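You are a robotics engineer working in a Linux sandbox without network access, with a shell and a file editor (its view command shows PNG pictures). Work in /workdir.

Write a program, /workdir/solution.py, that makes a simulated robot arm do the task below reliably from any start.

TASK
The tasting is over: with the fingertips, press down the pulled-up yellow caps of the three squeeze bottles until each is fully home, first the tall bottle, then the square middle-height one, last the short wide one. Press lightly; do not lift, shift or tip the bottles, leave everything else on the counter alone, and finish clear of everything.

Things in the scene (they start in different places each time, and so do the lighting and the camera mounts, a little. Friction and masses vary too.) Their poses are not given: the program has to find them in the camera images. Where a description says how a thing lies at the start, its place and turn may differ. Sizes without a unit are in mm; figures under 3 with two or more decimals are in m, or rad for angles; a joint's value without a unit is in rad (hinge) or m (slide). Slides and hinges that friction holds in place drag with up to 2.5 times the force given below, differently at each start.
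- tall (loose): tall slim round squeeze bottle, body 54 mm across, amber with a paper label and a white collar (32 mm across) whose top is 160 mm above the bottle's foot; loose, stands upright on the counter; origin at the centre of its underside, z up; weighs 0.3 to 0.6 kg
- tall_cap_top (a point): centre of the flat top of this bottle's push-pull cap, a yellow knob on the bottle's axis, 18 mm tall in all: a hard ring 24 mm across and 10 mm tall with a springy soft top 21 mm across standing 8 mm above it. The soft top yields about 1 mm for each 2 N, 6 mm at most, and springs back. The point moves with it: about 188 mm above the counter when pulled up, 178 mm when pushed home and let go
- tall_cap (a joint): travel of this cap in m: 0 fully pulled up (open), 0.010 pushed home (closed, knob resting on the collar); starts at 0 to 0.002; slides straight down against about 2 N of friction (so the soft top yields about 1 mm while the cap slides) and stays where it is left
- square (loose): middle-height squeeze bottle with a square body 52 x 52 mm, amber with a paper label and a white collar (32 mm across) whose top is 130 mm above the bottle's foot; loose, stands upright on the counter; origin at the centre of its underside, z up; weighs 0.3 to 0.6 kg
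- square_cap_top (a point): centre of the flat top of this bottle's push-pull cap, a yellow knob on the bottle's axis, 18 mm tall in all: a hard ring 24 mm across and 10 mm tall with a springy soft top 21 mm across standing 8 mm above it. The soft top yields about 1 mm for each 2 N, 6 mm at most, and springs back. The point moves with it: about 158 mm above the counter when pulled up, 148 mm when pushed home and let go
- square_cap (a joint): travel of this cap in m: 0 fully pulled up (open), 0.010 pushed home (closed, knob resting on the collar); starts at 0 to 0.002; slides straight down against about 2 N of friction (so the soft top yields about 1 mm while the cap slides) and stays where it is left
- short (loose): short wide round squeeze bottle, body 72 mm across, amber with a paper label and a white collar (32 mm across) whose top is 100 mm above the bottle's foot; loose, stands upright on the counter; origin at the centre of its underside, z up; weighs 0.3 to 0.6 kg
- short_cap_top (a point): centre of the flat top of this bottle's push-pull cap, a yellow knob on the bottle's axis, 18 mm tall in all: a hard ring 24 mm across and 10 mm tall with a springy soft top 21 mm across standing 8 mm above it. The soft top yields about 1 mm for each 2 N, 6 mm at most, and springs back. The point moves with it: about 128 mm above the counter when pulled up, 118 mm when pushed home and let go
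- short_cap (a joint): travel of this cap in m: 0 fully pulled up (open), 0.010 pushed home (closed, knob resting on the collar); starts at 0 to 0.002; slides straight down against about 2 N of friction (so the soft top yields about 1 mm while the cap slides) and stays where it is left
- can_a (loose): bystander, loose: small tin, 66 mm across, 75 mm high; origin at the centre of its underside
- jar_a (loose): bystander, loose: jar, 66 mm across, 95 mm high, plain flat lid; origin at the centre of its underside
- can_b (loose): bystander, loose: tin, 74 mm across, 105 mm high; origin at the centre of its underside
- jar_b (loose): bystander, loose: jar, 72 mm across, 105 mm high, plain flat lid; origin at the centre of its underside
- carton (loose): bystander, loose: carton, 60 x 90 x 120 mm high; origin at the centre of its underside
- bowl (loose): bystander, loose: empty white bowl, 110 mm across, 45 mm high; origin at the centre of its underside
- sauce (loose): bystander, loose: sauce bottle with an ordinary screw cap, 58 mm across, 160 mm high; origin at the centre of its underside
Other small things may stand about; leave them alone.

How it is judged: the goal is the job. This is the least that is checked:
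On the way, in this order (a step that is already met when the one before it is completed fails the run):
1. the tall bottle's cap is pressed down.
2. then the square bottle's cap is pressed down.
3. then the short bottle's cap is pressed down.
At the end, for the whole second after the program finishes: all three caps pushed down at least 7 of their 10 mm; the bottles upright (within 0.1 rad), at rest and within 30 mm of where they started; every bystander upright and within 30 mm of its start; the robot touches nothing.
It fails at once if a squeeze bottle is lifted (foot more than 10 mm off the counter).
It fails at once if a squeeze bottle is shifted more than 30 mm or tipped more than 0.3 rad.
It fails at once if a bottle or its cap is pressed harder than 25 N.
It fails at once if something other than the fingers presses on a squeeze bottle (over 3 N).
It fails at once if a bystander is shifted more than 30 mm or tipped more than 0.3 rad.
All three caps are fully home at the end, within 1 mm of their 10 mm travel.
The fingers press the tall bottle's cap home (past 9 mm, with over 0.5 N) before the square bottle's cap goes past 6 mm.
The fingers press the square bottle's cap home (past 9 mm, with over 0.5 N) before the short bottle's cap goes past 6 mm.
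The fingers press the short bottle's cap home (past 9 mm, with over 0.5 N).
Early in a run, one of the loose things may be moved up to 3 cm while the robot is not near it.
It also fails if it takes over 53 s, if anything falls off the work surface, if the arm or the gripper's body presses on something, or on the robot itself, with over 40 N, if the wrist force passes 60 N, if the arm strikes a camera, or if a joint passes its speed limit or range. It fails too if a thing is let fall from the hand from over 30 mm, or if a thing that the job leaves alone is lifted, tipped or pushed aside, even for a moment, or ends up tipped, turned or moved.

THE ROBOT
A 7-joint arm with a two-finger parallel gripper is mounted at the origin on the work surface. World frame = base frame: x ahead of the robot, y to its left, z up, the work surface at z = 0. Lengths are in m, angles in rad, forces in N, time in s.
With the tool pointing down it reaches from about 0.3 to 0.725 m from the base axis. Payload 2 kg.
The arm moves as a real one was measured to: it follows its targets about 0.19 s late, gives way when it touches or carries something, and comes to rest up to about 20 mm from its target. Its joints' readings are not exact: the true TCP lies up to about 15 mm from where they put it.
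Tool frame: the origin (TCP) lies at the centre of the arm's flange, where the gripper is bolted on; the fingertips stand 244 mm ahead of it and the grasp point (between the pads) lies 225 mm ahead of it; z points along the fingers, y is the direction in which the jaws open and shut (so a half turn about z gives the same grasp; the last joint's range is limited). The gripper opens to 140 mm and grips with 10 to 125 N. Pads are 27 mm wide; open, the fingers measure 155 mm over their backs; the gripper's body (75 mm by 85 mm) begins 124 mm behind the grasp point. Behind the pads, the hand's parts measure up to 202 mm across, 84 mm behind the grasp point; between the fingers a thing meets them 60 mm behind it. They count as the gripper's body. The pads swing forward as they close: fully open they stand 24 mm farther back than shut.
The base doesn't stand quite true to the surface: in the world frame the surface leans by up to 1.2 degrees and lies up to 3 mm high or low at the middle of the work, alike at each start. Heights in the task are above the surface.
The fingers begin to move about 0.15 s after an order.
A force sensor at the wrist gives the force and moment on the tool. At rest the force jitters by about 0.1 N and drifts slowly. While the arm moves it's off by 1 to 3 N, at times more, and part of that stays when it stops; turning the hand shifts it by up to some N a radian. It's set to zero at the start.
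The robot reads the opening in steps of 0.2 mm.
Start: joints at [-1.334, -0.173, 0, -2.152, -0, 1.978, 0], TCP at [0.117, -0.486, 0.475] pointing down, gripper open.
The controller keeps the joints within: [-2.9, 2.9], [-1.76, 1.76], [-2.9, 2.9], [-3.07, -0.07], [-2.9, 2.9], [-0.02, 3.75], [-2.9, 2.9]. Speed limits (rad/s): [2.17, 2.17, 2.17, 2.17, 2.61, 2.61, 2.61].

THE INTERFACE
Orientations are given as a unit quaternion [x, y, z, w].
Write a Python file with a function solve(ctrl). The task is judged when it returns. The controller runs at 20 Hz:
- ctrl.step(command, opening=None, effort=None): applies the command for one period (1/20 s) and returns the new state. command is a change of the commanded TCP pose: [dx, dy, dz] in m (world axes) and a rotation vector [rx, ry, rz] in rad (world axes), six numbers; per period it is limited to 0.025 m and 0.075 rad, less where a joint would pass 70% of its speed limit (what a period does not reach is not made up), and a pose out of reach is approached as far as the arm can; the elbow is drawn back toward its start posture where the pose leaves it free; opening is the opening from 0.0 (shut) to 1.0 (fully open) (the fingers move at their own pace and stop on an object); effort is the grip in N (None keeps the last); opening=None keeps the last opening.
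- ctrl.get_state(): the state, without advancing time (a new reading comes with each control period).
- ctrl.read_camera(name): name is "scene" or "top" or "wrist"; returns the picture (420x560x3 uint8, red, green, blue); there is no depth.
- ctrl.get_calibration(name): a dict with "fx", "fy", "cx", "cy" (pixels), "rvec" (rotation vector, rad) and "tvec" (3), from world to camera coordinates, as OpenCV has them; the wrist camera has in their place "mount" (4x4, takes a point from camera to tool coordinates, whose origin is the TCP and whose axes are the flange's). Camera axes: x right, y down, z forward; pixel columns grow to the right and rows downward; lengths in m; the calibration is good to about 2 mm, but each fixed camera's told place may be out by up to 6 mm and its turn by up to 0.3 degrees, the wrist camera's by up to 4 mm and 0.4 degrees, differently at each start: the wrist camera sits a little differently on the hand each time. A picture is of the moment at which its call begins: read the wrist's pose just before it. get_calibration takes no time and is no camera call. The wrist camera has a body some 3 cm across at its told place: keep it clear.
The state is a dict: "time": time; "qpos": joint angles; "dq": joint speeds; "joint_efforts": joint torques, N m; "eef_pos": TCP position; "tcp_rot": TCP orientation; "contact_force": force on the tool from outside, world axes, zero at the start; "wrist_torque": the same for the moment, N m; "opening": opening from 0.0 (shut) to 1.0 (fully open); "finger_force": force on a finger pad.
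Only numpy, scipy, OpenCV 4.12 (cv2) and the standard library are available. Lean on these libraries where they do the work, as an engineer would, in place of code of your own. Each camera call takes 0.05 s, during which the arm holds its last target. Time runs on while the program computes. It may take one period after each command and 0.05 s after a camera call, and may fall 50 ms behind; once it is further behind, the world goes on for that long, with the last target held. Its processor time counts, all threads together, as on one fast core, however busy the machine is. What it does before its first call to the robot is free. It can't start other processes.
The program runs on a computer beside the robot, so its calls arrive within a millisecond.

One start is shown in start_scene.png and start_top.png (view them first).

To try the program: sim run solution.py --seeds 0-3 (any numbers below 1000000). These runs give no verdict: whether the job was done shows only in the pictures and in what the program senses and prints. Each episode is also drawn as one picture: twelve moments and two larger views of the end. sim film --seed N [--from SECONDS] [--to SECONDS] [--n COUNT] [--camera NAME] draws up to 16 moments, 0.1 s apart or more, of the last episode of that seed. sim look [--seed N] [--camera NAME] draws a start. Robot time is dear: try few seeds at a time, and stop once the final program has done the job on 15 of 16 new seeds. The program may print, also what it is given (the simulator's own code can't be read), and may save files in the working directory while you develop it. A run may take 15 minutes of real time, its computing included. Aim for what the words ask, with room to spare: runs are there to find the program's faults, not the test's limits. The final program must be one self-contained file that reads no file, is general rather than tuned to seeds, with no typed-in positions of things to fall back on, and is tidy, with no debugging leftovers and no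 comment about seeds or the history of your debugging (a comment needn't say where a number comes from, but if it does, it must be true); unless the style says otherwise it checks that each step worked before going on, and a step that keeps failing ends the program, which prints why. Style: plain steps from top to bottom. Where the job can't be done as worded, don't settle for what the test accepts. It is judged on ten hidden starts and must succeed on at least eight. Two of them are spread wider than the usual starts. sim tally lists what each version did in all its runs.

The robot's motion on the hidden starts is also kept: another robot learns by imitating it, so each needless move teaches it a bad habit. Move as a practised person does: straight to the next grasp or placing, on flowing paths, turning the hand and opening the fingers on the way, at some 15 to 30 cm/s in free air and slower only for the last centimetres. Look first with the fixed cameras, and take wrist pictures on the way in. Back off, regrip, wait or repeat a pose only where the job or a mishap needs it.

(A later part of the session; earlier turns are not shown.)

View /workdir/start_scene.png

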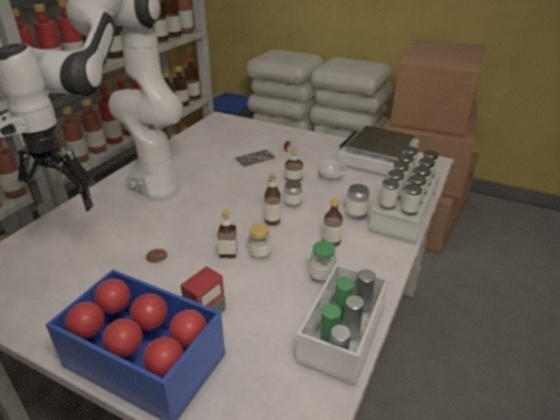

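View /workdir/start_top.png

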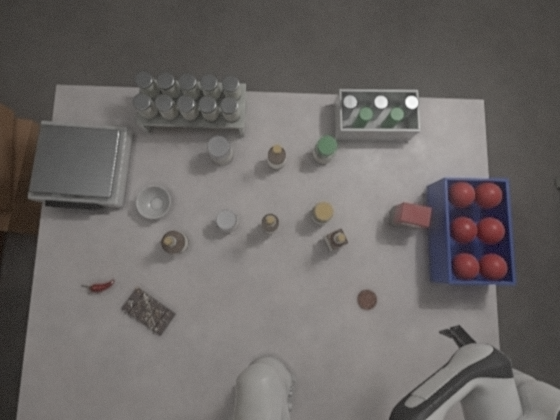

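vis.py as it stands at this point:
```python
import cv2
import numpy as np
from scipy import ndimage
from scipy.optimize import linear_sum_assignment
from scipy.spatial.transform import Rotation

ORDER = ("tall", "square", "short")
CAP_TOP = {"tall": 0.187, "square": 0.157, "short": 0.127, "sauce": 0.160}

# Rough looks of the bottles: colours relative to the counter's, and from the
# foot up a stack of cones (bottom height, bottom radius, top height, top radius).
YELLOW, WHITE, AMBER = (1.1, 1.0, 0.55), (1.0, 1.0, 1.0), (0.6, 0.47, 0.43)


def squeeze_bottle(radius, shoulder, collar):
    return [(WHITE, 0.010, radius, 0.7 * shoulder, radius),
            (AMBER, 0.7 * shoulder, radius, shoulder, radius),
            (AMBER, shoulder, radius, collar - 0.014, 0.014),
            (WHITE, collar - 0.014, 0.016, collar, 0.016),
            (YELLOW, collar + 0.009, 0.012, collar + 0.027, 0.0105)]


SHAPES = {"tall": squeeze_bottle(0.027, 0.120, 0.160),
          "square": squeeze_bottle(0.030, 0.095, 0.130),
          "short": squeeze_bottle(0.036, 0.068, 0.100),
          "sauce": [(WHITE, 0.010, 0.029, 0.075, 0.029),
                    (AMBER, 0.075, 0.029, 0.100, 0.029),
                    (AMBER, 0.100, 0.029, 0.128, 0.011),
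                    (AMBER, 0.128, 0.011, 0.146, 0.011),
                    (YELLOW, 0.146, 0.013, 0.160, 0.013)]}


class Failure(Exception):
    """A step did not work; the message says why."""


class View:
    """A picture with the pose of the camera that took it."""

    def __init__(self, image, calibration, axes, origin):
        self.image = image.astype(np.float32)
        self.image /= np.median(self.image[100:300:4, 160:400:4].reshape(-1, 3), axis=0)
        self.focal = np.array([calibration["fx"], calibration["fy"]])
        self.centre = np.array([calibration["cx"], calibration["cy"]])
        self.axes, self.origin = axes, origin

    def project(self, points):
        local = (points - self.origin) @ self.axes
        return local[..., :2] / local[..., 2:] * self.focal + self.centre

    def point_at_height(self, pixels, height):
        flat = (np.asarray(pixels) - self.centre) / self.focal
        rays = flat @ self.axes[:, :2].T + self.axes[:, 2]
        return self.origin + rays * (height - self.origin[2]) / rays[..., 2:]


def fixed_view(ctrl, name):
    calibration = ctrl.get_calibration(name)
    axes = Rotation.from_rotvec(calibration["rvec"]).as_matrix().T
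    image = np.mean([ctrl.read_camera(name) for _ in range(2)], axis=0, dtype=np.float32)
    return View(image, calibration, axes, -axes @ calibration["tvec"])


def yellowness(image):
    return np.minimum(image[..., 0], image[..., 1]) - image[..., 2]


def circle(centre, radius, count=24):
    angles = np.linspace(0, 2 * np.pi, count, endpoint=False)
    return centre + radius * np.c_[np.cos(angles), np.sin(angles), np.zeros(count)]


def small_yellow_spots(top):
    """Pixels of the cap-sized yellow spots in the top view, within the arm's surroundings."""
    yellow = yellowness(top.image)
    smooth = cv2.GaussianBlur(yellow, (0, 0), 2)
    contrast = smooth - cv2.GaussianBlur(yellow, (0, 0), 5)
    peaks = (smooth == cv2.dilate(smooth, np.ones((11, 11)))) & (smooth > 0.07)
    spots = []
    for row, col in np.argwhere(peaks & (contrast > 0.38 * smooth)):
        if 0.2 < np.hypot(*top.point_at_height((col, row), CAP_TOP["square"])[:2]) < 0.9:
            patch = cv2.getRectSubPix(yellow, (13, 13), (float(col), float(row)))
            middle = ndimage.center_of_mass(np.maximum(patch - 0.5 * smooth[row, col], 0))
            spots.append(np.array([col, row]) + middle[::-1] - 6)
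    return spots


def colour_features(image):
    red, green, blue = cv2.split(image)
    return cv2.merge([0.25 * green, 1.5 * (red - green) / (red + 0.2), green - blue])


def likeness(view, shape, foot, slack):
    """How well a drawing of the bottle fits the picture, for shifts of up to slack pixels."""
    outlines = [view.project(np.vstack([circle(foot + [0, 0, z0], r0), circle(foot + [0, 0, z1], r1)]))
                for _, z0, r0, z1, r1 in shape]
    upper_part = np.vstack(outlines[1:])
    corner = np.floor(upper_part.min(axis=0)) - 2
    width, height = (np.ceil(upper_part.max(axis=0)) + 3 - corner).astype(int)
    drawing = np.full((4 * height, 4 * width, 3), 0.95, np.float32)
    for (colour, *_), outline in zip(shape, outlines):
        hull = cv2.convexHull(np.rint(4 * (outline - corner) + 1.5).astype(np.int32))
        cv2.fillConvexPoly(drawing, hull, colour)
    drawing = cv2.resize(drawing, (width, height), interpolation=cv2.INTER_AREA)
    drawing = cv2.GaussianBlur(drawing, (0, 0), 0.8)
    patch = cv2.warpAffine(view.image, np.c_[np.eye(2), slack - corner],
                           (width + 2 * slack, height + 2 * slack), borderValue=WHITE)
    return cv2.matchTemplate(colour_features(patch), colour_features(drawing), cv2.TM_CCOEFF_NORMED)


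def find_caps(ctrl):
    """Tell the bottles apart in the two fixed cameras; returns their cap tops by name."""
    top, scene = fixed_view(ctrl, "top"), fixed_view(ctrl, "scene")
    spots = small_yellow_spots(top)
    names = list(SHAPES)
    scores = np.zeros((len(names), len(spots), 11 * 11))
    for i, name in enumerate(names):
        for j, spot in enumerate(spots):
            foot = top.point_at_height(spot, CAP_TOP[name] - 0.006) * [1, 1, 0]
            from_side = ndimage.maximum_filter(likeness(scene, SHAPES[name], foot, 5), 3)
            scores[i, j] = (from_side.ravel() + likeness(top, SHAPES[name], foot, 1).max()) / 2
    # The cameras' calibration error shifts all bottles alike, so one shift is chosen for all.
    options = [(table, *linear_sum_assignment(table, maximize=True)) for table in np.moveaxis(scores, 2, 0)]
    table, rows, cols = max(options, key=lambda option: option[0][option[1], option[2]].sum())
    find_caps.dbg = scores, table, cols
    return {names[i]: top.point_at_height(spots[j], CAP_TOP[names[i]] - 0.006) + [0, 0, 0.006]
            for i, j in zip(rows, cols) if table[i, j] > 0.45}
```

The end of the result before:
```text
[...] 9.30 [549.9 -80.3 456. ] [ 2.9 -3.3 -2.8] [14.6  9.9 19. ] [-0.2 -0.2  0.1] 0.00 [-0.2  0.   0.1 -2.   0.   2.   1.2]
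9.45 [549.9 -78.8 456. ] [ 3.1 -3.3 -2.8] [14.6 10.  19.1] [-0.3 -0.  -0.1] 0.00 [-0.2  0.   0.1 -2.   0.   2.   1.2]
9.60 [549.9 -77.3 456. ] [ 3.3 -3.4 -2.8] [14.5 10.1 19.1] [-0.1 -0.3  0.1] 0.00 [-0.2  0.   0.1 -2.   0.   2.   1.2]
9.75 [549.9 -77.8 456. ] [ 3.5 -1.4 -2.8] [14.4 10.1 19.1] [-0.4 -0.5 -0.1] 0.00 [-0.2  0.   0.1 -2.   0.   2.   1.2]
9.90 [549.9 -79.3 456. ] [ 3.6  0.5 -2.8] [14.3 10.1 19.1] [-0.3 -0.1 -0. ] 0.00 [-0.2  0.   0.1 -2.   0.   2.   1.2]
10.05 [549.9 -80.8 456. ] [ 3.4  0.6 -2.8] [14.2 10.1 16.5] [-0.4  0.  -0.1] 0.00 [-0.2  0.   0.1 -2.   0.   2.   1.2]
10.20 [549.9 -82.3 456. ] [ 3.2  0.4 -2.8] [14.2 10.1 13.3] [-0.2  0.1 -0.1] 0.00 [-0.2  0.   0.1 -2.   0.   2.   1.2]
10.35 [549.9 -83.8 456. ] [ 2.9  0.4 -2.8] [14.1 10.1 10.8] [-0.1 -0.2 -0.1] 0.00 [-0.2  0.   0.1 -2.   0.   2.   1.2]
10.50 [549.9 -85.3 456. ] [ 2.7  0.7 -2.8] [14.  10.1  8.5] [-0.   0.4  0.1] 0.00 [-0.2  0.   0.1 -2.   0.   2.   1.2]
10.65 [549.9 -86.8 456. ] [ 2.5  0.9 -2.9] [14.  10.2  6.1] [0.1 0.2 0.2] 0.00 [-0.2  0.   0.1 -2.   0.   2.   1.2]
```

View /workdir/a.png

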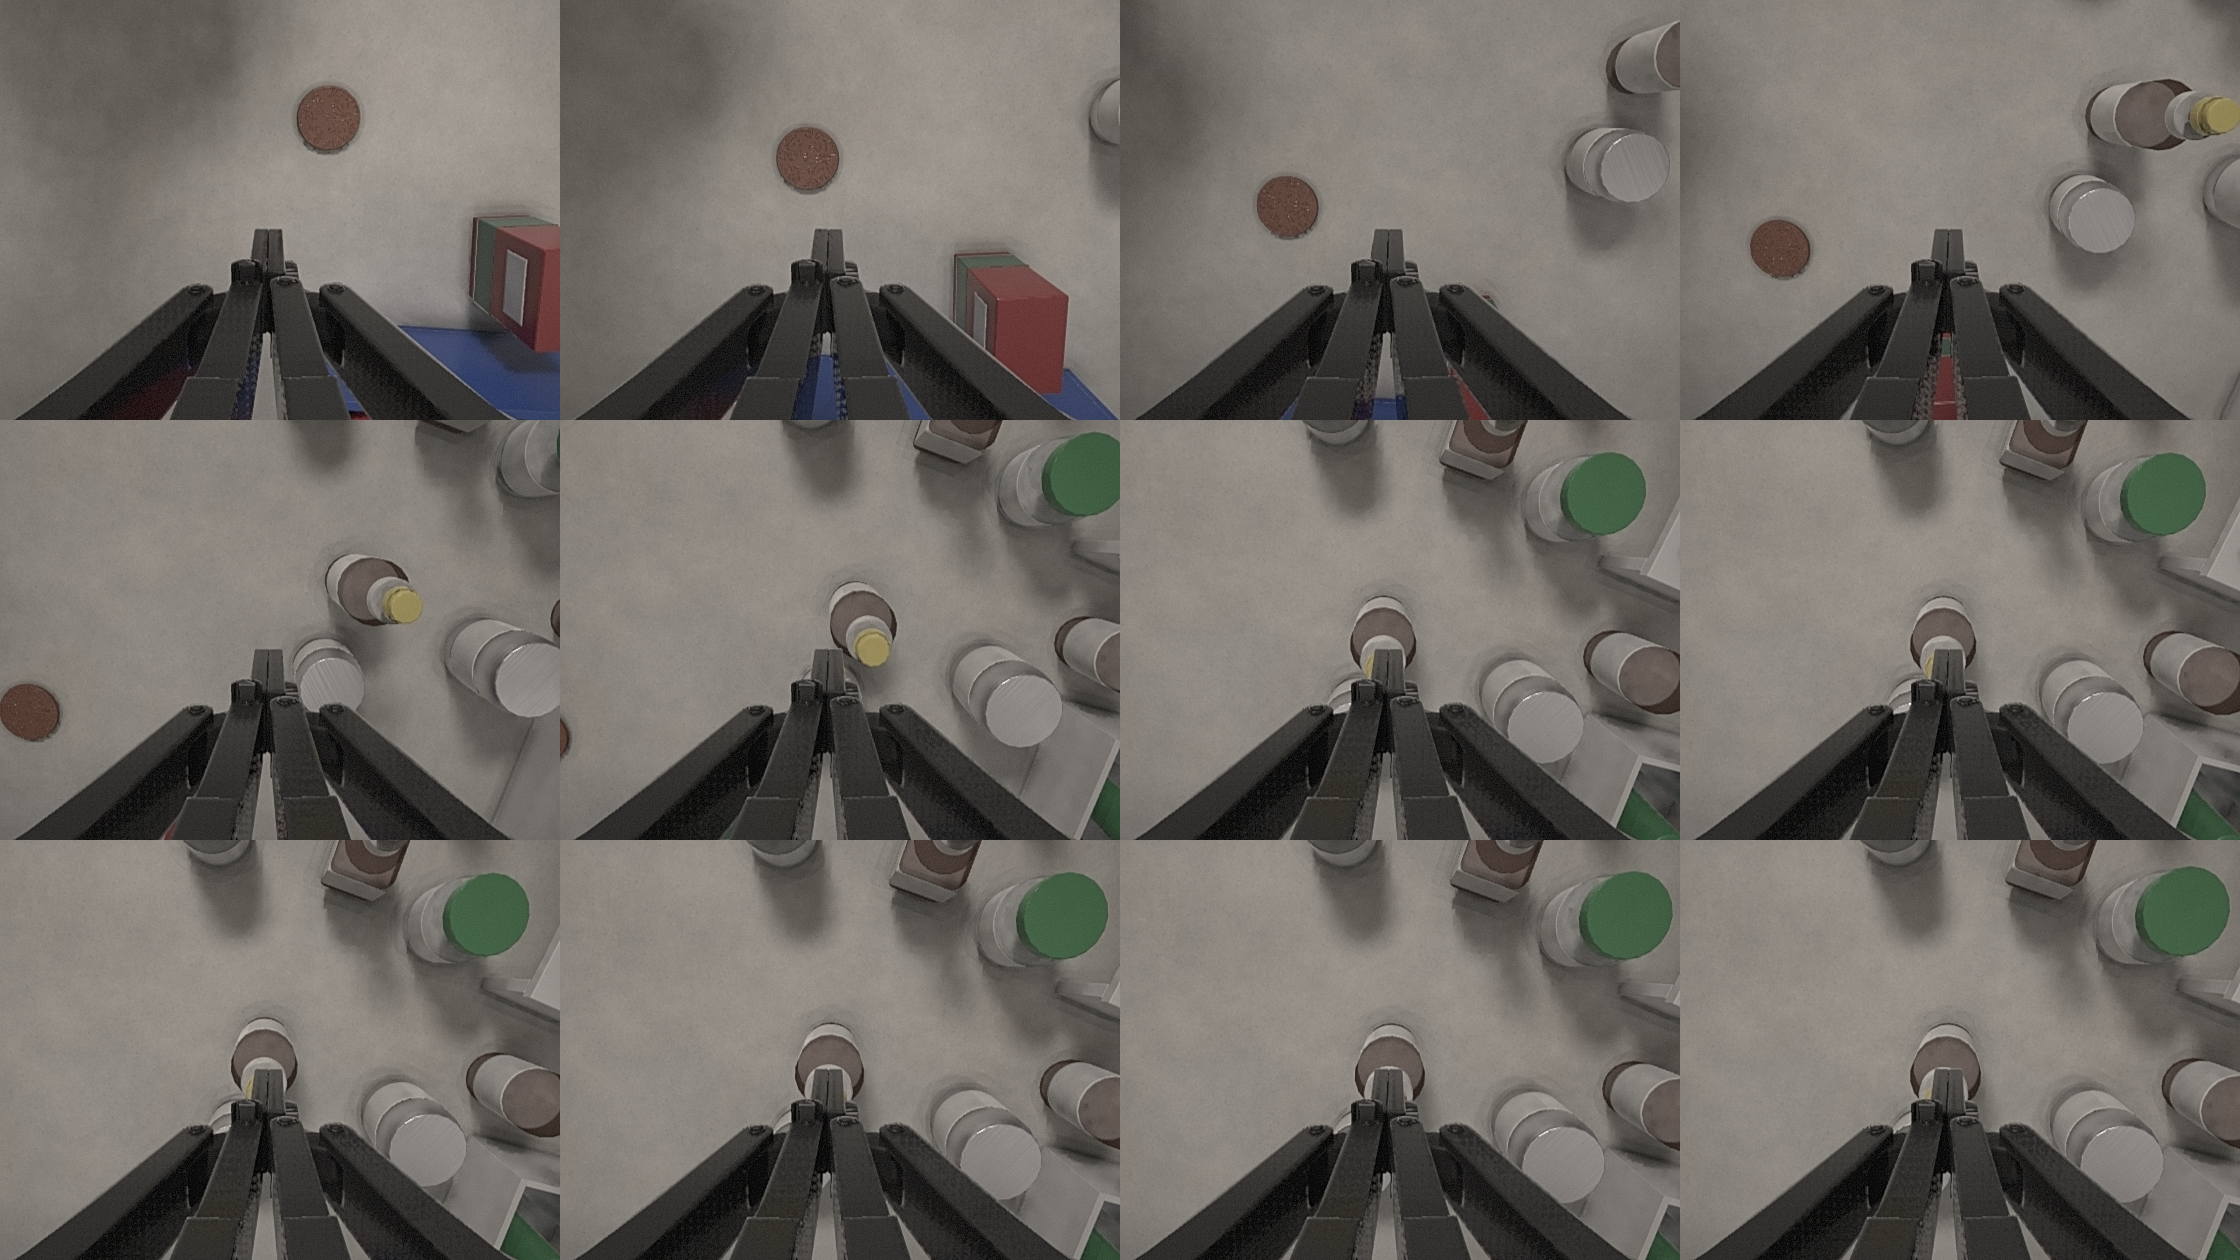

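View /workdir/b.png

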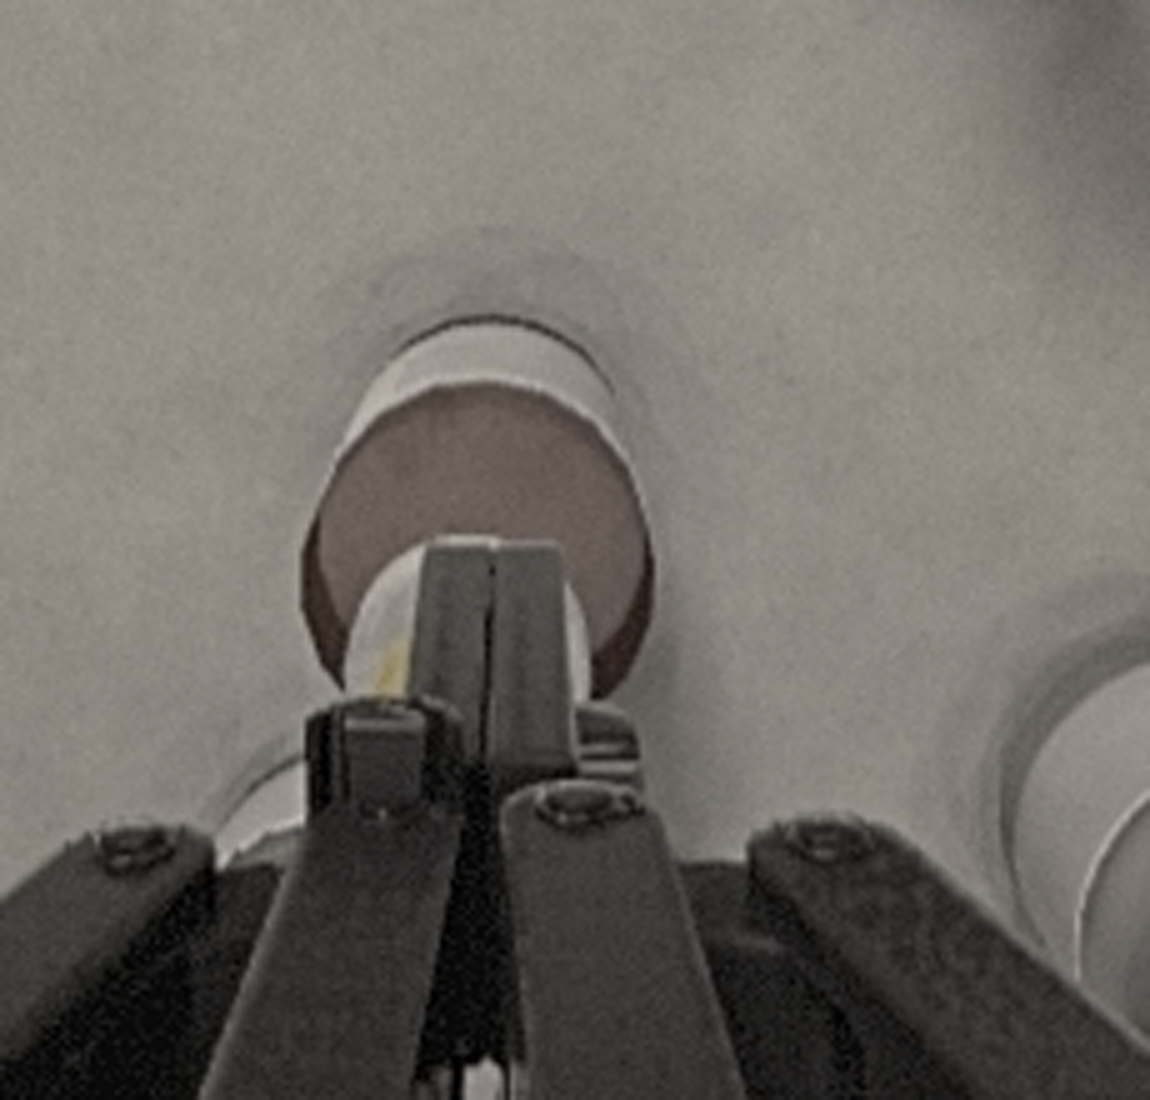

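```bash
cd /workdir; cat > solution.py <<'E'
"""Press home the caps of the tall, the square and the short squeeze bottle.

The fixed cameras tell the bottles apart, the wrist camera pins down each cap on
the way in, and the shut fingertips press until force and depth say it is home.
"""
import cv2
import numpy as np
from scipy import ndimage
from scipy.optimize import least_squares, linear_sum_assignment
from scipy.spatial.transform import Rotation

ORDER = ("tall", "square", "short")
CAP_TOP = {"tall": 0.187, "square": 0.157, "short": 0.127, "sauce": 0.160}
CAP_TRAVEL = 0.009          # usual way from pulled up to home
SOFT_TOP_YIELD = 0.0005     # m per N

PERIOD = 0.05
ARM_LAG = 0.19
FINGERTIP = np.array([0, 0, 0.244])             # tool frame
FINGERTIP_EDGE = np.array([-0.0135, 0, 0.244])  # the edge that faces the wrist camera

SPEED = 0.25
ACCELERATION = 0.7
TURN_RATE = 0.7
CLEARANCE = 0.04            # of the fingertips over the caps they pass
HOME_FORCE = 9.0            # a cap slides with 5 N at most
FORCE_LIMIT = 14.0

# Rough looks of the bottles: colours relative to the counter's, and from the foot
# up a stack of cones (colour, bottom height, bottom radius, top height, top radius).
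YELLOW, WHITE, AMBER = (1.1, 1.0, 0.55), (1.0, 1.0, 1.0), (0.6, 0.47, 0.43)


def squeeze_bottle(radius, shoulder, collar):
    return [(WHITE, 0.010, radius, 0.7 * shoulder, radius),
            (AMBER, 0.7 * shoulder, radius, shoulder, radius),
            (AMBER, shoulder, radius, collar - 0.014, 0.014),
            (WHITE, collar - 0.014, 0.016, collar, 0.016),
            (YELLOW, collar + 0.009, 0.012, collar + 0.027, 0.0105)]


SHAPES = {"tall": squeeze_bottle(0.027, 0.120, 0.160),
          "square": squeeze_bottle(0.030, 0.095, 0.130),
          "short": squeeze_bottle(0.036, 0.068, 0.100),
          "sauce": [(WHITE, 0.010, 0.029, 0.075, 0.029),
                    (AMBER, 0.075, 0.029, 0.100, 0.029),
                    (AMBER, 0.100, 0.029, 0.128, 0.011),
                    (AMBER, 0.128, 0.011, 0.146, 0.011),
                    (YELLOW, 0.146, 0.013, 0.160, 0.013)]}

# Outline of the shut hand in the wrist picture, in pixels from the fingertips' edge.
HAND_OUTLINE = np.array([(-300, 220), (-80, 52), (-42, 50), (-40, 29), (-18, 29), (-15, -1),
                         (15, -1), (18, 29), (34, 29), (38, 48), (76, 52), (300, 220)], np.float32)


class Failure(Exception):
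    """A step did not work; the message says why."""


def wrap(angle):
    return (angle + np.pi) % (2 * np.pi) - np.pi


def bearing(vector):
    return np.arctan2(vector[1], vector[0])


def limited(vector, length):
    return vector * length / max(np.linalg.norm(vector), length, 1e-12)


def circle(height, radius, count=32):
    angles = np.linspace(0, 2 * np.pi, count, endpoint=False)
    return np.c_[radius * np.cos(angles), radius * np.sin(angles), np.full(count, height)]


def yellowness(image):
    return np.minimum(image[..., 0], image[..., 1]) - image[..., 2]


class View:
    """A picture, scaled so that the counter is white, with the pose of its camera."""

    def __init__(self, image, calibration, axes, origin):
        counter = np.median(image[100:280:4, 140:420:4].reshape(-1, 3), axis=0)
        self.image = image * (1 / counter).astype(np.float32)
        self.focal = np.array([calibration["fx"], calibration["fy"]])
        self.centre = np.array([calibration["cx"], calibration["cy"]])
        self.axes, self.origin = axes, origin

    def project(self, points):
        local = (points - self.origin) @ self.axes
        return local[..., :2] / local[..., 2:] * self.focal + self.centre

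    def point_at_height(self, pixel, height):
        ray = self.axes @ np.append((pixel - self.centre) / self.focal, 1)
        return self.origin + ray * (height - self.origin[2]) / ray[2]


# ---------------------------------------------------------------- fixed cameras

def fixed_view(ctrl, name):
    calibration = ctrl.get_calibration(name)
    axes = Rotation.from_rotvec(calibration["rvec"]).as_matrix().T
    image = np.mean([ctrl.read_camera(name) for _ in range(2)], axis=0, dtype=np.float32)
    return View(image, calibration, axes, -axes @ calibration["tvec"])


def small_yellow_spots(top):
    """Pixels of the cap-sized yellow spots that the top view shows around the arm."""
    yellow = yellowness(top.image)
    smooth = cv2.GaussianBlur(yellow, (0, 0), 2)
    contrast = smooth - cv2.GaussianBlur(yellow, (0, 0), 5)
    peaks = (smooth == cv2.dilate(smooth, np.ones((11, 11)))) & (smooth > 0.07)
    spots = []
    for row, col in np.argwhere(peaks & (contrast > 0.38 * smooth)):
        pixel = np.array([col, row], float)
        if 0.2 < np.hypot(*top.point_at_height(pixel, CAP_TOP["square"])[:2]) < 0.9:
            patch = cv2.getRectSubPix(yellow, (13, 13), pixel)
            middle = ndimage.center_of_mass(np.maximum(patch - 0.5 * smooth[row, col], 0))
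            spots.append(pixel + middle[::-1] - 6)
    return spots


def colour_features(image):
    red, green, blue = cv2.split(image)
    return cv2.merge([0.25 * green, 1.5 * (red - green) / (red + 0.2), green - blue])


def likeness(view, shape, foot, slack):
    """How well a drawing of a bottle fits the picture, for each shift of up to slack pixels."""
    outlines = [view.project(foot + np.vstack([circle(z0, r0), circle(z1, r1)]))
                for _, z0, r0, z1, r1 in shape]
    above_label = np.vstack(outlines[1:])
    corner = np.floor(above_label.min(axis=0)) - 2
    width, height = (np.ceil(above_label.max(axis=0)) + 3 - corner).astype(int)
    drawing = np.full((4 * height, 4 * width, 3), 0.95, np.float32)
    for (colour, *_), outline in zip(shape, outlines):
        hull = cv2.convexHull(np.rint(4 * (outline - corner) + 1.5).astype(np.int32))
        cv2.fillConvexPoly(drawing, hull, colour)
    drawing = cv2.resize(drawing, (width, height), interpolation=cv2.INTER_AREA)
    drawing = cv2.GaussianBlur(drawing, (0, 0), 0.8)
    patch = cv2.warpAffine(view.image, np.c_[np.eye(2), slack - corner],
                           (width + 2 * slack, height + 2 * slack), borderValue=WHITE)
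    return cv2.matchTemplate(colour_features(patch), colour_features(drawing), cv2.TM_CCOEFF_NORMED)


def find_caps(ctrl):
    """Tell the yellow-capped bottles apart; returns the tops of their caps by name."""
    top, scene = fixed_view(ctrl, "top"), fixed_view(ctrl, "scene")
    names, spots = list(SHAPES), small_yellow_spots(top)
    tops = np.zeros((len(names), len(spots), 3))
    scores = np.zeros((11 * 11, len(names), len(spots)))
    for i, name in enumerate(names):
        for j, spot in enumerate(spots):
            foot = top.point_at_height(spot, CAP_TOP[name] - 0.006) * [1, 1, 0]
            tops[i, j] = foot + [0, 0, CAP_TOP[name]]
            from_side = ndimage.maximum_filter(likeness(scene, SHAPES[name], foot, 5), 3)
            scores[:, i, j] = (from_side.ravel() + likeness(top, SHAPES[name], foot, 1).max()) / 2
    # Calibration error shifts all bottles alike, so they share the one shift that fits best.
    table = max(scores, key=lambda fits: fits[linear_sum_assignment(fits, maximize=True)].sum())
    pairs = zip(*linear_sum_assignment(table, maximize=True))
    return {names[i]: tops[i, j] for i, j in pairs if table[i, j] > 0.4}


def survey(ctrl):
    for _ in range(3):
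        caps = find_caps(ctrl)
        missing = [name for name in ORDER if name not in caps]
        if not missing:
            return caps
    raise Failure("the fixed cameras do not show these bottles: " + ", ".join(missing))


# ---------------------------------------------------------------- wrist camera

class WristCamera:
    """Measures caps in the frame of the arm's own readings, so that their error cancels."""

    CAP_RIMS = np.vstack([circle(0, 0.0105), circle(-0.008, 0.012), circle(-0.018, 0.012)])
    DIRECTIONS = circle(0, 1, 16)[:, :2].T

    def __init__(self, ctrl):
        self.ctrl = ctrl
        self.calibration = ctrl.get_calibration("wrist")
        self.mount = np.array(self.calibration["mount"])
        self.finger_pictures = []
        self.tip_pixel = None

    def find_fingertips(self):
        """Take a picture of the shut fingers; with three, correct the camera's told place."""
        self.finger_pictures.append(self.ctrl.read_camera("wrist"))
        if len(self.finger_pictures) < 3:
            return
        image = np.mean(self.finger_pictures[-3:], axis=0, dtype=np.float32)
        view = View(image, self.calibration, self.mount[:3, :3], self.mount[:3, 3])
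        col, row = np.rint(view.project(FINGERTIP_EDGE)).astype(int)
        drawing = np.ones((27, 43), np.float32)
        cv2.fillConvexPoly(drawing, np.array([(8, 6), (34, 6), (36, 30), (6, 30)]), 0)
        patch = view.image[row - 22:row + 37, col - 37:col + 38].mean(axis=2)
        edges = [ndimage.gaussian_gradient_magnitude(grey, 1) for grey in (patch, drawing)]
        _, fit, _, shift = cv2.minMaxLoc(cv2.matchTemplate(*edges, cv2.TM_CCOEFF_NORMED))
        if fit > 0.5:
            self.tip_pixel = np.array([col - 16, row - 16.5]) + shift
            self.mount[:3, 3] += FINGERTIP_EDGE - view.point_at_height(self.tip_pixel, FINGERTIP[2])
        elif len(self.finger_pictures) >= 5:
            print("the fingertips do not stand out: using the wrist camera's told place")
            self.tip_pixel = view.project(FINGERTIP_EDGE)

    def look(self):
        state = self.ctrl.get_state()
        image = self.ctrl.read_camera("wrist")
        tool = Rotation.from_quat(state["tcp_rot"]).as_matrix()
        return View(image, self.calibration, tool @ self.mount[:3, :3],
                    state["eef_pos"] + tool @ self.mount[:3, 3])

    def yellow_outlines(self, view):
        """Outlines of the yellow patches of about a cap's size that are in full view."""
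        image = cv2.GaussianBlur(view.image, (0, 0), 0.8)
        mask = (yellowness(image) > 0.22 * (image[..., 0] + 0.1)).astype(np.uint8)
        mask = cv2.morphologyEx(mask, cv2.MORPH_OPEN, np.ones((3, 3)))
        for contour in cv2.findContours(mask, cv2.RETR_EXTERNAL, cv2.CHAIN_APPROX_NONE)[0]:
            outline = contour[:, 0].astype(float)
            in_frame = outline.min() > 2 and np.all(outline + 3 < mask.shape[::-1])
            if in_frame and 350 < cv2.contourArea(contour) < 2600 and all(
                    cv2.pointPolygonTest(HAND_OUTLINE, point, True) < -2
                    for point in outline - self.tip_pixel):
                yield outline

    def measure_cap(self, expected, others):
        """Top of the cap near the expected place, fitted to its outline; None if not seen."""
        view = self.look()

        def misfit(top, extents):
            return (view.project(top + self.CAP_RIMS) @ self.DIRECTIONS).max(axis=0) - extents

        for outline in self.yellow_outlines(view):
            extents = (outline @ self.DIRECTIONS).max(axis=0)
            fit = least_squares(misfit, expected, args=(extents,), method="lm")
            distances = np.linalg.norm(np.array([expected, *others]) - fit.x, axis=1)
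            if (fit.fun.std() < 1.2 and distances.argmin() == 0 and distances[0] < 0.065
                    and abs(fit.x[2] - expected[2]) < 0.03):
                return fit.x
        return None


# ---------------------------------------------------------------- motion

class Hand:
    """Steers the shut fingertips, pointing down, by velocity."""

    def __init__(self, ctrl):
        self.ctrl = ctrl
        self.read(ctrl.get_state())
        self.sent_position, self.sent_rotation = np.array(self.state["eef_pos"]), self.rotation
        self.aim, self.velocity = self.tip.copy(), np.zeros(3)
        self.yaw, self.yaw_rate = bearing(self.rotation.apply([1, 0, 0])), 0.0
        self.wanted_yaw = self.yaw
        self.trail = [np.r_[self.time, self.aim]]
        self.trim = np.zeros(3)

    def read(self, state):
        self.state, self.time = state, state["time"]
        self.rotation = Rotation.from_quat(state["tcp_rot"])
        self.tip = state["eef_pos"] + self.rotation.apply(FINGERTIP)
        self.force = state["contact_force"][2]

    def move(self, velocity, in_contact=False):
        """Advance one period, making up for the time that a picture took."""
        dt = min(self.ctrl.get_state()["time"] - self.time + PERIOD, 2 * PERIOD)
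        self.velocity += limited(velocity - self.velocity, ACCELERATION * dt)
        self.aim = self.aim + self.velocity * dt
        yaw_rate = np.clip(4 * (self.wanted_yaw - self.yaw), -TURN_RATE, TURN_RATE)
        self.yaw_rate += np.clip(yaw_rate - self.yaw_rate, -3 * dt, 3 * dt)
        self.yaw += self.yaw_rate * dt

        rotation = Rotation.from_euler("xz", [np.pi, self.yaw])
        shift = limited(self.aim + self.trim - rotation.apply(FINGERTIP) - self.sent_position, 0.025)
        turn = limited((rotation * self.sent_rotation.inv()).as_rotvec(), 0.075)
        self.sent_position += shift
        self.sent_rotation = Rotation.from_rotvec(turn) * self.sent_rotation
        self.read(self.ctrl.step(np.r_[shift, turn], opening=0.0, effort=30))

        # The arm settles off its target: trim away the error that its lag does not explain.
        self.trail = self.trail[-8:] + [np.r_[self.time, self.aim]]
        times, *path = np.transpose(self.trail)
        error = [np.interp(self.time - ARM_LAG, times, axis) for axis in path] - self.tip
        gain = np.array([2.5, 2.5, 0.0 if in_contact else 1.5])
        self.trim = limited(self.trim + gain * limited(error, 0.006) * dt, 0.03)


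def plan_yaws(hand, caps):
    """The least turning of the hand with which the fingers hide no cap on the way in."""
    choices = hand.yaw + np.arange(-1.5, 4.5, 0.15)
    yaws = np.meshgrid(*[choices] * len(ORDER), indexing="ij", sparse=True)
    cost, place, last_yaw = 0.0, hand.tip, hand.yaw
    for name, yaw in zip(ORDER, yaws):
        way = caps[name] - place
        hidden = np.abs(wrap(yaw - bearing(way))) < 1.35
        twisted = np.abs(yaw - bearing(caps[name])) > 2.3
        cost = cost + (yaw - last_yaw) ** 2 / np.linalg.norm(way) + 1e3 * hidden + 1e4 * twisted
        cost = cost + 3 * np.abs(yaw - last_yaw)
        place, last_yaw = caps[name], yaw
    return choices[list(np.unravel_index(cost.argmin(), cost.shape))]


def passing_height(start, end, caps):
    """Height at which the fingertips clear every cap along the way."""
    way = np.linspace(start[:2], end[:2], 40)
    return CLEARANCE + max(cap[2] for cap in caps.values()
                           if np.linalg.norm(way - cap[:2], axis=1).min() < 0.08)


def approach(hand, camera, caps, name):
    """Swing over to just above a cap, measuring it on the way; returns the cap's top."""
    cap = expected = caps[name]
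    others = [caps[other] for other in caps if other != name]
    cruise = passing_height(hand.tip, expected, caps)
    lookout = expected + [0.04 * np.cos(hand.wanted_yaw), 0.04 * np.sin(hand.wanted_yaw), 0.09]
    sightings, weights = [], []
    searching = False
    next_picture, deadline = hand.time, hand.time + 9
    while hand.time < deadline:
        remaining = np.linalg.norm((cap - hand.tip)[:2])
        if hand.time > next_picture and hand.state["opening"] < 0.01:
            next_picture = hand.time + 2.5 * PERIOD
            if camera.tip_pixel is None:
                camera.find_fingertips()
            elif remaining < 0.17 and (remaining > 0.012 or len(sightings) < 2):
                sighting = camera.measure_cap(expected, others)
                if sighting is not None:
                    sightings.append(sighting)
                    weights.append(1 / (0.04 + remaining) ** 3)
                    cap = np.average(sightings, axis=0, weights=weights)

        # Curve down onto a measured cap; if it stays hidden, go on to where it must show.
        measured = len(sightings) >= 2
        searching = not measured and (searching or remaining < 0.006)
        gap = ((lookout if searching else cap) - hand.aim)[:2]
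        distance = np.linalg.norm(gap)
        if measured:
            if distance < 0.0015 and remaining < 0.005:
                return cap
            height = min(cruise, cap[2] + 0.010 + np.sqrt(0.04 * distance))
        else:
            height = max(cruise, lookout[2]) if searching else cruise
        across = limited(6 * gap, min(SPEED, np.sqrt(0.6 * distance)))
        hand.move(np.r_[across, np.clip(5 * (height - hand.aim[2]), -0.12, 0.15)])
    raise Failure(f"could not {'reach' if len(sightings) >= 2 else 'see'} the {name} bottle's cap")


def press(hand, cap):
    """Push straight down until the cap stops the fingers; returns force and cap travel."""
    free_air = [hand.force]
    force = last_force = travel = 0.0
    deadline = hand.time + 6
    while hand.time < deadline and travel < 0.018:
        above = hand.aim[2] - cap[2]
        speed = np.clip(3 * above, 0.025, 0.08) * np.clip((HOME_FORCE + 1 - force) / 6, 0.3, 1)
        hand.move(np.r_[6 * (cap - hand.aim)[:2], -speed], in_contact=above < 0.005)
        if hand.tip[2] > cap[2] + 0.005:
            free_air.append(hand.force)
        last_force, force = force, hand.force - np.median(free_air[-9:])
        travel = cap[2] - hand.tip[2] - SOFT_TOP_YIELD * np.clip(force, 0, 12)
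        if force > FORCE_LIMIT or (min(force, last_force) > HOME_FORCE and travel > 0.006):
            break
    return force, travel


def lift_off(hand):
    """Rise straight up until the soft top has sprung back, and keep the speed."""
    free = hand.tip[2] + 0.005
    deadline = hand.time + 2
    while hand.tip[2] < free:
        if hand.time > deadline:
            raise Failure("the hand does not come up off the cap")
        hand.move(np.array([0, 0, 0.12]), in_contact=True)


def withdraw(hand, caps):
    """Come to rest with the fingertips above all the bottles."""
    height = CLEARANCE + max(cap[2] for cap in caps.values())
    deadline = hand.time + 3
    while hand.tip[2] < height - 0.015 or np.linalg.norm(hand.velocity) > 0.01:
        if hand.time > deadline:
            raise Failure("the hand does not rise clear of the bottles")
        hand.move(np.array([0, 0, np.clip(5 * (height - hand.aim[2]), 0, 0.2)]))


def close_cap(hand, camera, caps, name):
    """Press one cap home; if force and travel disagree, look again and press once more."""
    pulled_up = None
    for _ in range(2):
        cap = approach(hand, camera, caps, name)
        if pulled_up is None:
            pulled_up = cap[2]
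            height_error = cap[2] - caps[name][2]
            for top in caps.values():
                top[2] += height_error
        caps[name] = cap
        force, travel = press(hand, np.r_[cap[:2], pulled_up])
        print(f"{name}: cap went down {1000 * travel:.1f} mm, held {force:.1f} N at {hand.time:.1f} s")
        lift_off(hand)
        if force > HOME_FORCE and abs(travel - CAP_TRAVEL) < 0.006:
            cap[2] = pulled_up - CAP_TRAVEL
            return
    raise Failure(f"the {name} bottle's cap does not go home")


def solve(ctrl):
    try:
        caps = survey(ctrl)
        hand, camera = Hand(ctrl), WristCamera(ctrl)
        try:
            for name, yaw in zip(ORDER, plan_yaws(hand, caps)):
                hand.wanted_yaw = yaw
                close_cap(hand, camera, caps, name)
        finally:
            withdraw(hand, caps)
        print("all three caps are home")
    except Failure as reason:
        print("stopped:", reason)
E
cat > wrap.txt <<'E'

import pickle,time as _t
_solve=solve
class _P:
    def __init__(s,c): s.c=c;s.log=[];s.ims=[];s.ev=[];s.cal={n:c.get_calibration(n) for n in('top','scene','wrist')}
    def get_state(s): return s.c.get_state()
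    def get_calibration(s,n): return s.c.get_calibration(n)
    def read_camera(s,n):
        st=s.c.get_state();im=s.c.read_camera(n);s.ims.append((n,st,im));return im
    def step(s,a,**k):
        st=s.c.step(a,**k);s.log.append((a,st,H[0].aim.copy(),H[0].trim.copy()));return st
H=[]
def solve(ctrl):
    global press
    p=_P(ctrl);hi=Hand.__init__;mc=WristCamera.measure_cap;pr=press;W=[]
    def i(s,c):H.append(s);hi(s,c)
    def m(s,e,o):
        W[:]=[s.mount,s.tip_pixel];r=mc(s,e,o);p.ev.append(('see',H[0].time,e.copy(),r,H[0].tip.copy(),len(p.ims)-1));return r
    def q(h,c):
        t=h.time;r=pr(h,c);p.ev.append(('press',t,h.time,c.copy(),r));return r
    Hand.__init__=i;WristCamera.measure_cap=m;press=q
    _solve(p)
    print('mount fix',((W[0]-p.cal['wrist']['mount'])[:3,3]*1e3).round(1),W[1])
    pickle.dump((p.log,p.ims,p.ev,p.cal,W),open('/workdir/d/last.pkl','wb'))
E
cat > dev.sh <<'E'
cat solution.py wrap.txt > dev.py
for s in "$@"; do sim run dev.py --seeds $s; mv d/last.pkl d/r$s.pkl; done
E
cat > an.py <<'E'
import pickle,sys
from solution import *
np.set_printoptions(suppress=True,linewidth=200,precision=1,floatmode='fixed')
for k in sys.argv[2:]:
  log,ims,ev,cal,W=pickle.load(open(f'd/r{k}.pkl','rb'));print('==',k)
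  for e in ev:
    if e[0]=='see': print('see %.2f'%e[1],'tip rel',(e[4]-e[2])*1e3,None if e[3] is None else (e[3]-e[2])*1e3)
    else:
        print(e)
        if sys.argv[1]=='v':
          for a,s,aim,trim in log:
            if e[1]-.3<s['time']<e[2]+.7:
                tip=s['eef_pos']+Rotation.from_quat(s['tcp_rot']).apply(FINGERTIP)
                print('  %.2f'%s['time'],(tip-e[3])*1e3,'aimz %.1f'%((aim-e[3])[2]*1e3),trim*1e3,s['contact_force'])
E
python3 - <<'E'
import pickle,time
from solution import *
log,ims,cal,caps=pickle.load(open('d/ex.pkl','rb'))
class C:
    def get_calibration(s,n):return cal
    def get_state(s):return ims[s.i][0]
    def read_camera(s,n):return ims[s.i][1]
c=C();w=WristCamera(c)
for c.i in (1,2,3): w.find_fingertips()
print(w.tip_pixel,w.mount[:3,3])
for c.i in range(4,9): t=time.process_time();print(w.measure_cap(caps['tall'],[]),time.process_time()-t)
E
```

```text
[268.  228.5] [-0.07679253 -0.00393931  0.01986206]
None 0.005176052000000042
None 0.004321420999999992
None 0.0053953949999999695
None 0.004801441999999989
None 0.003812361000000042
```

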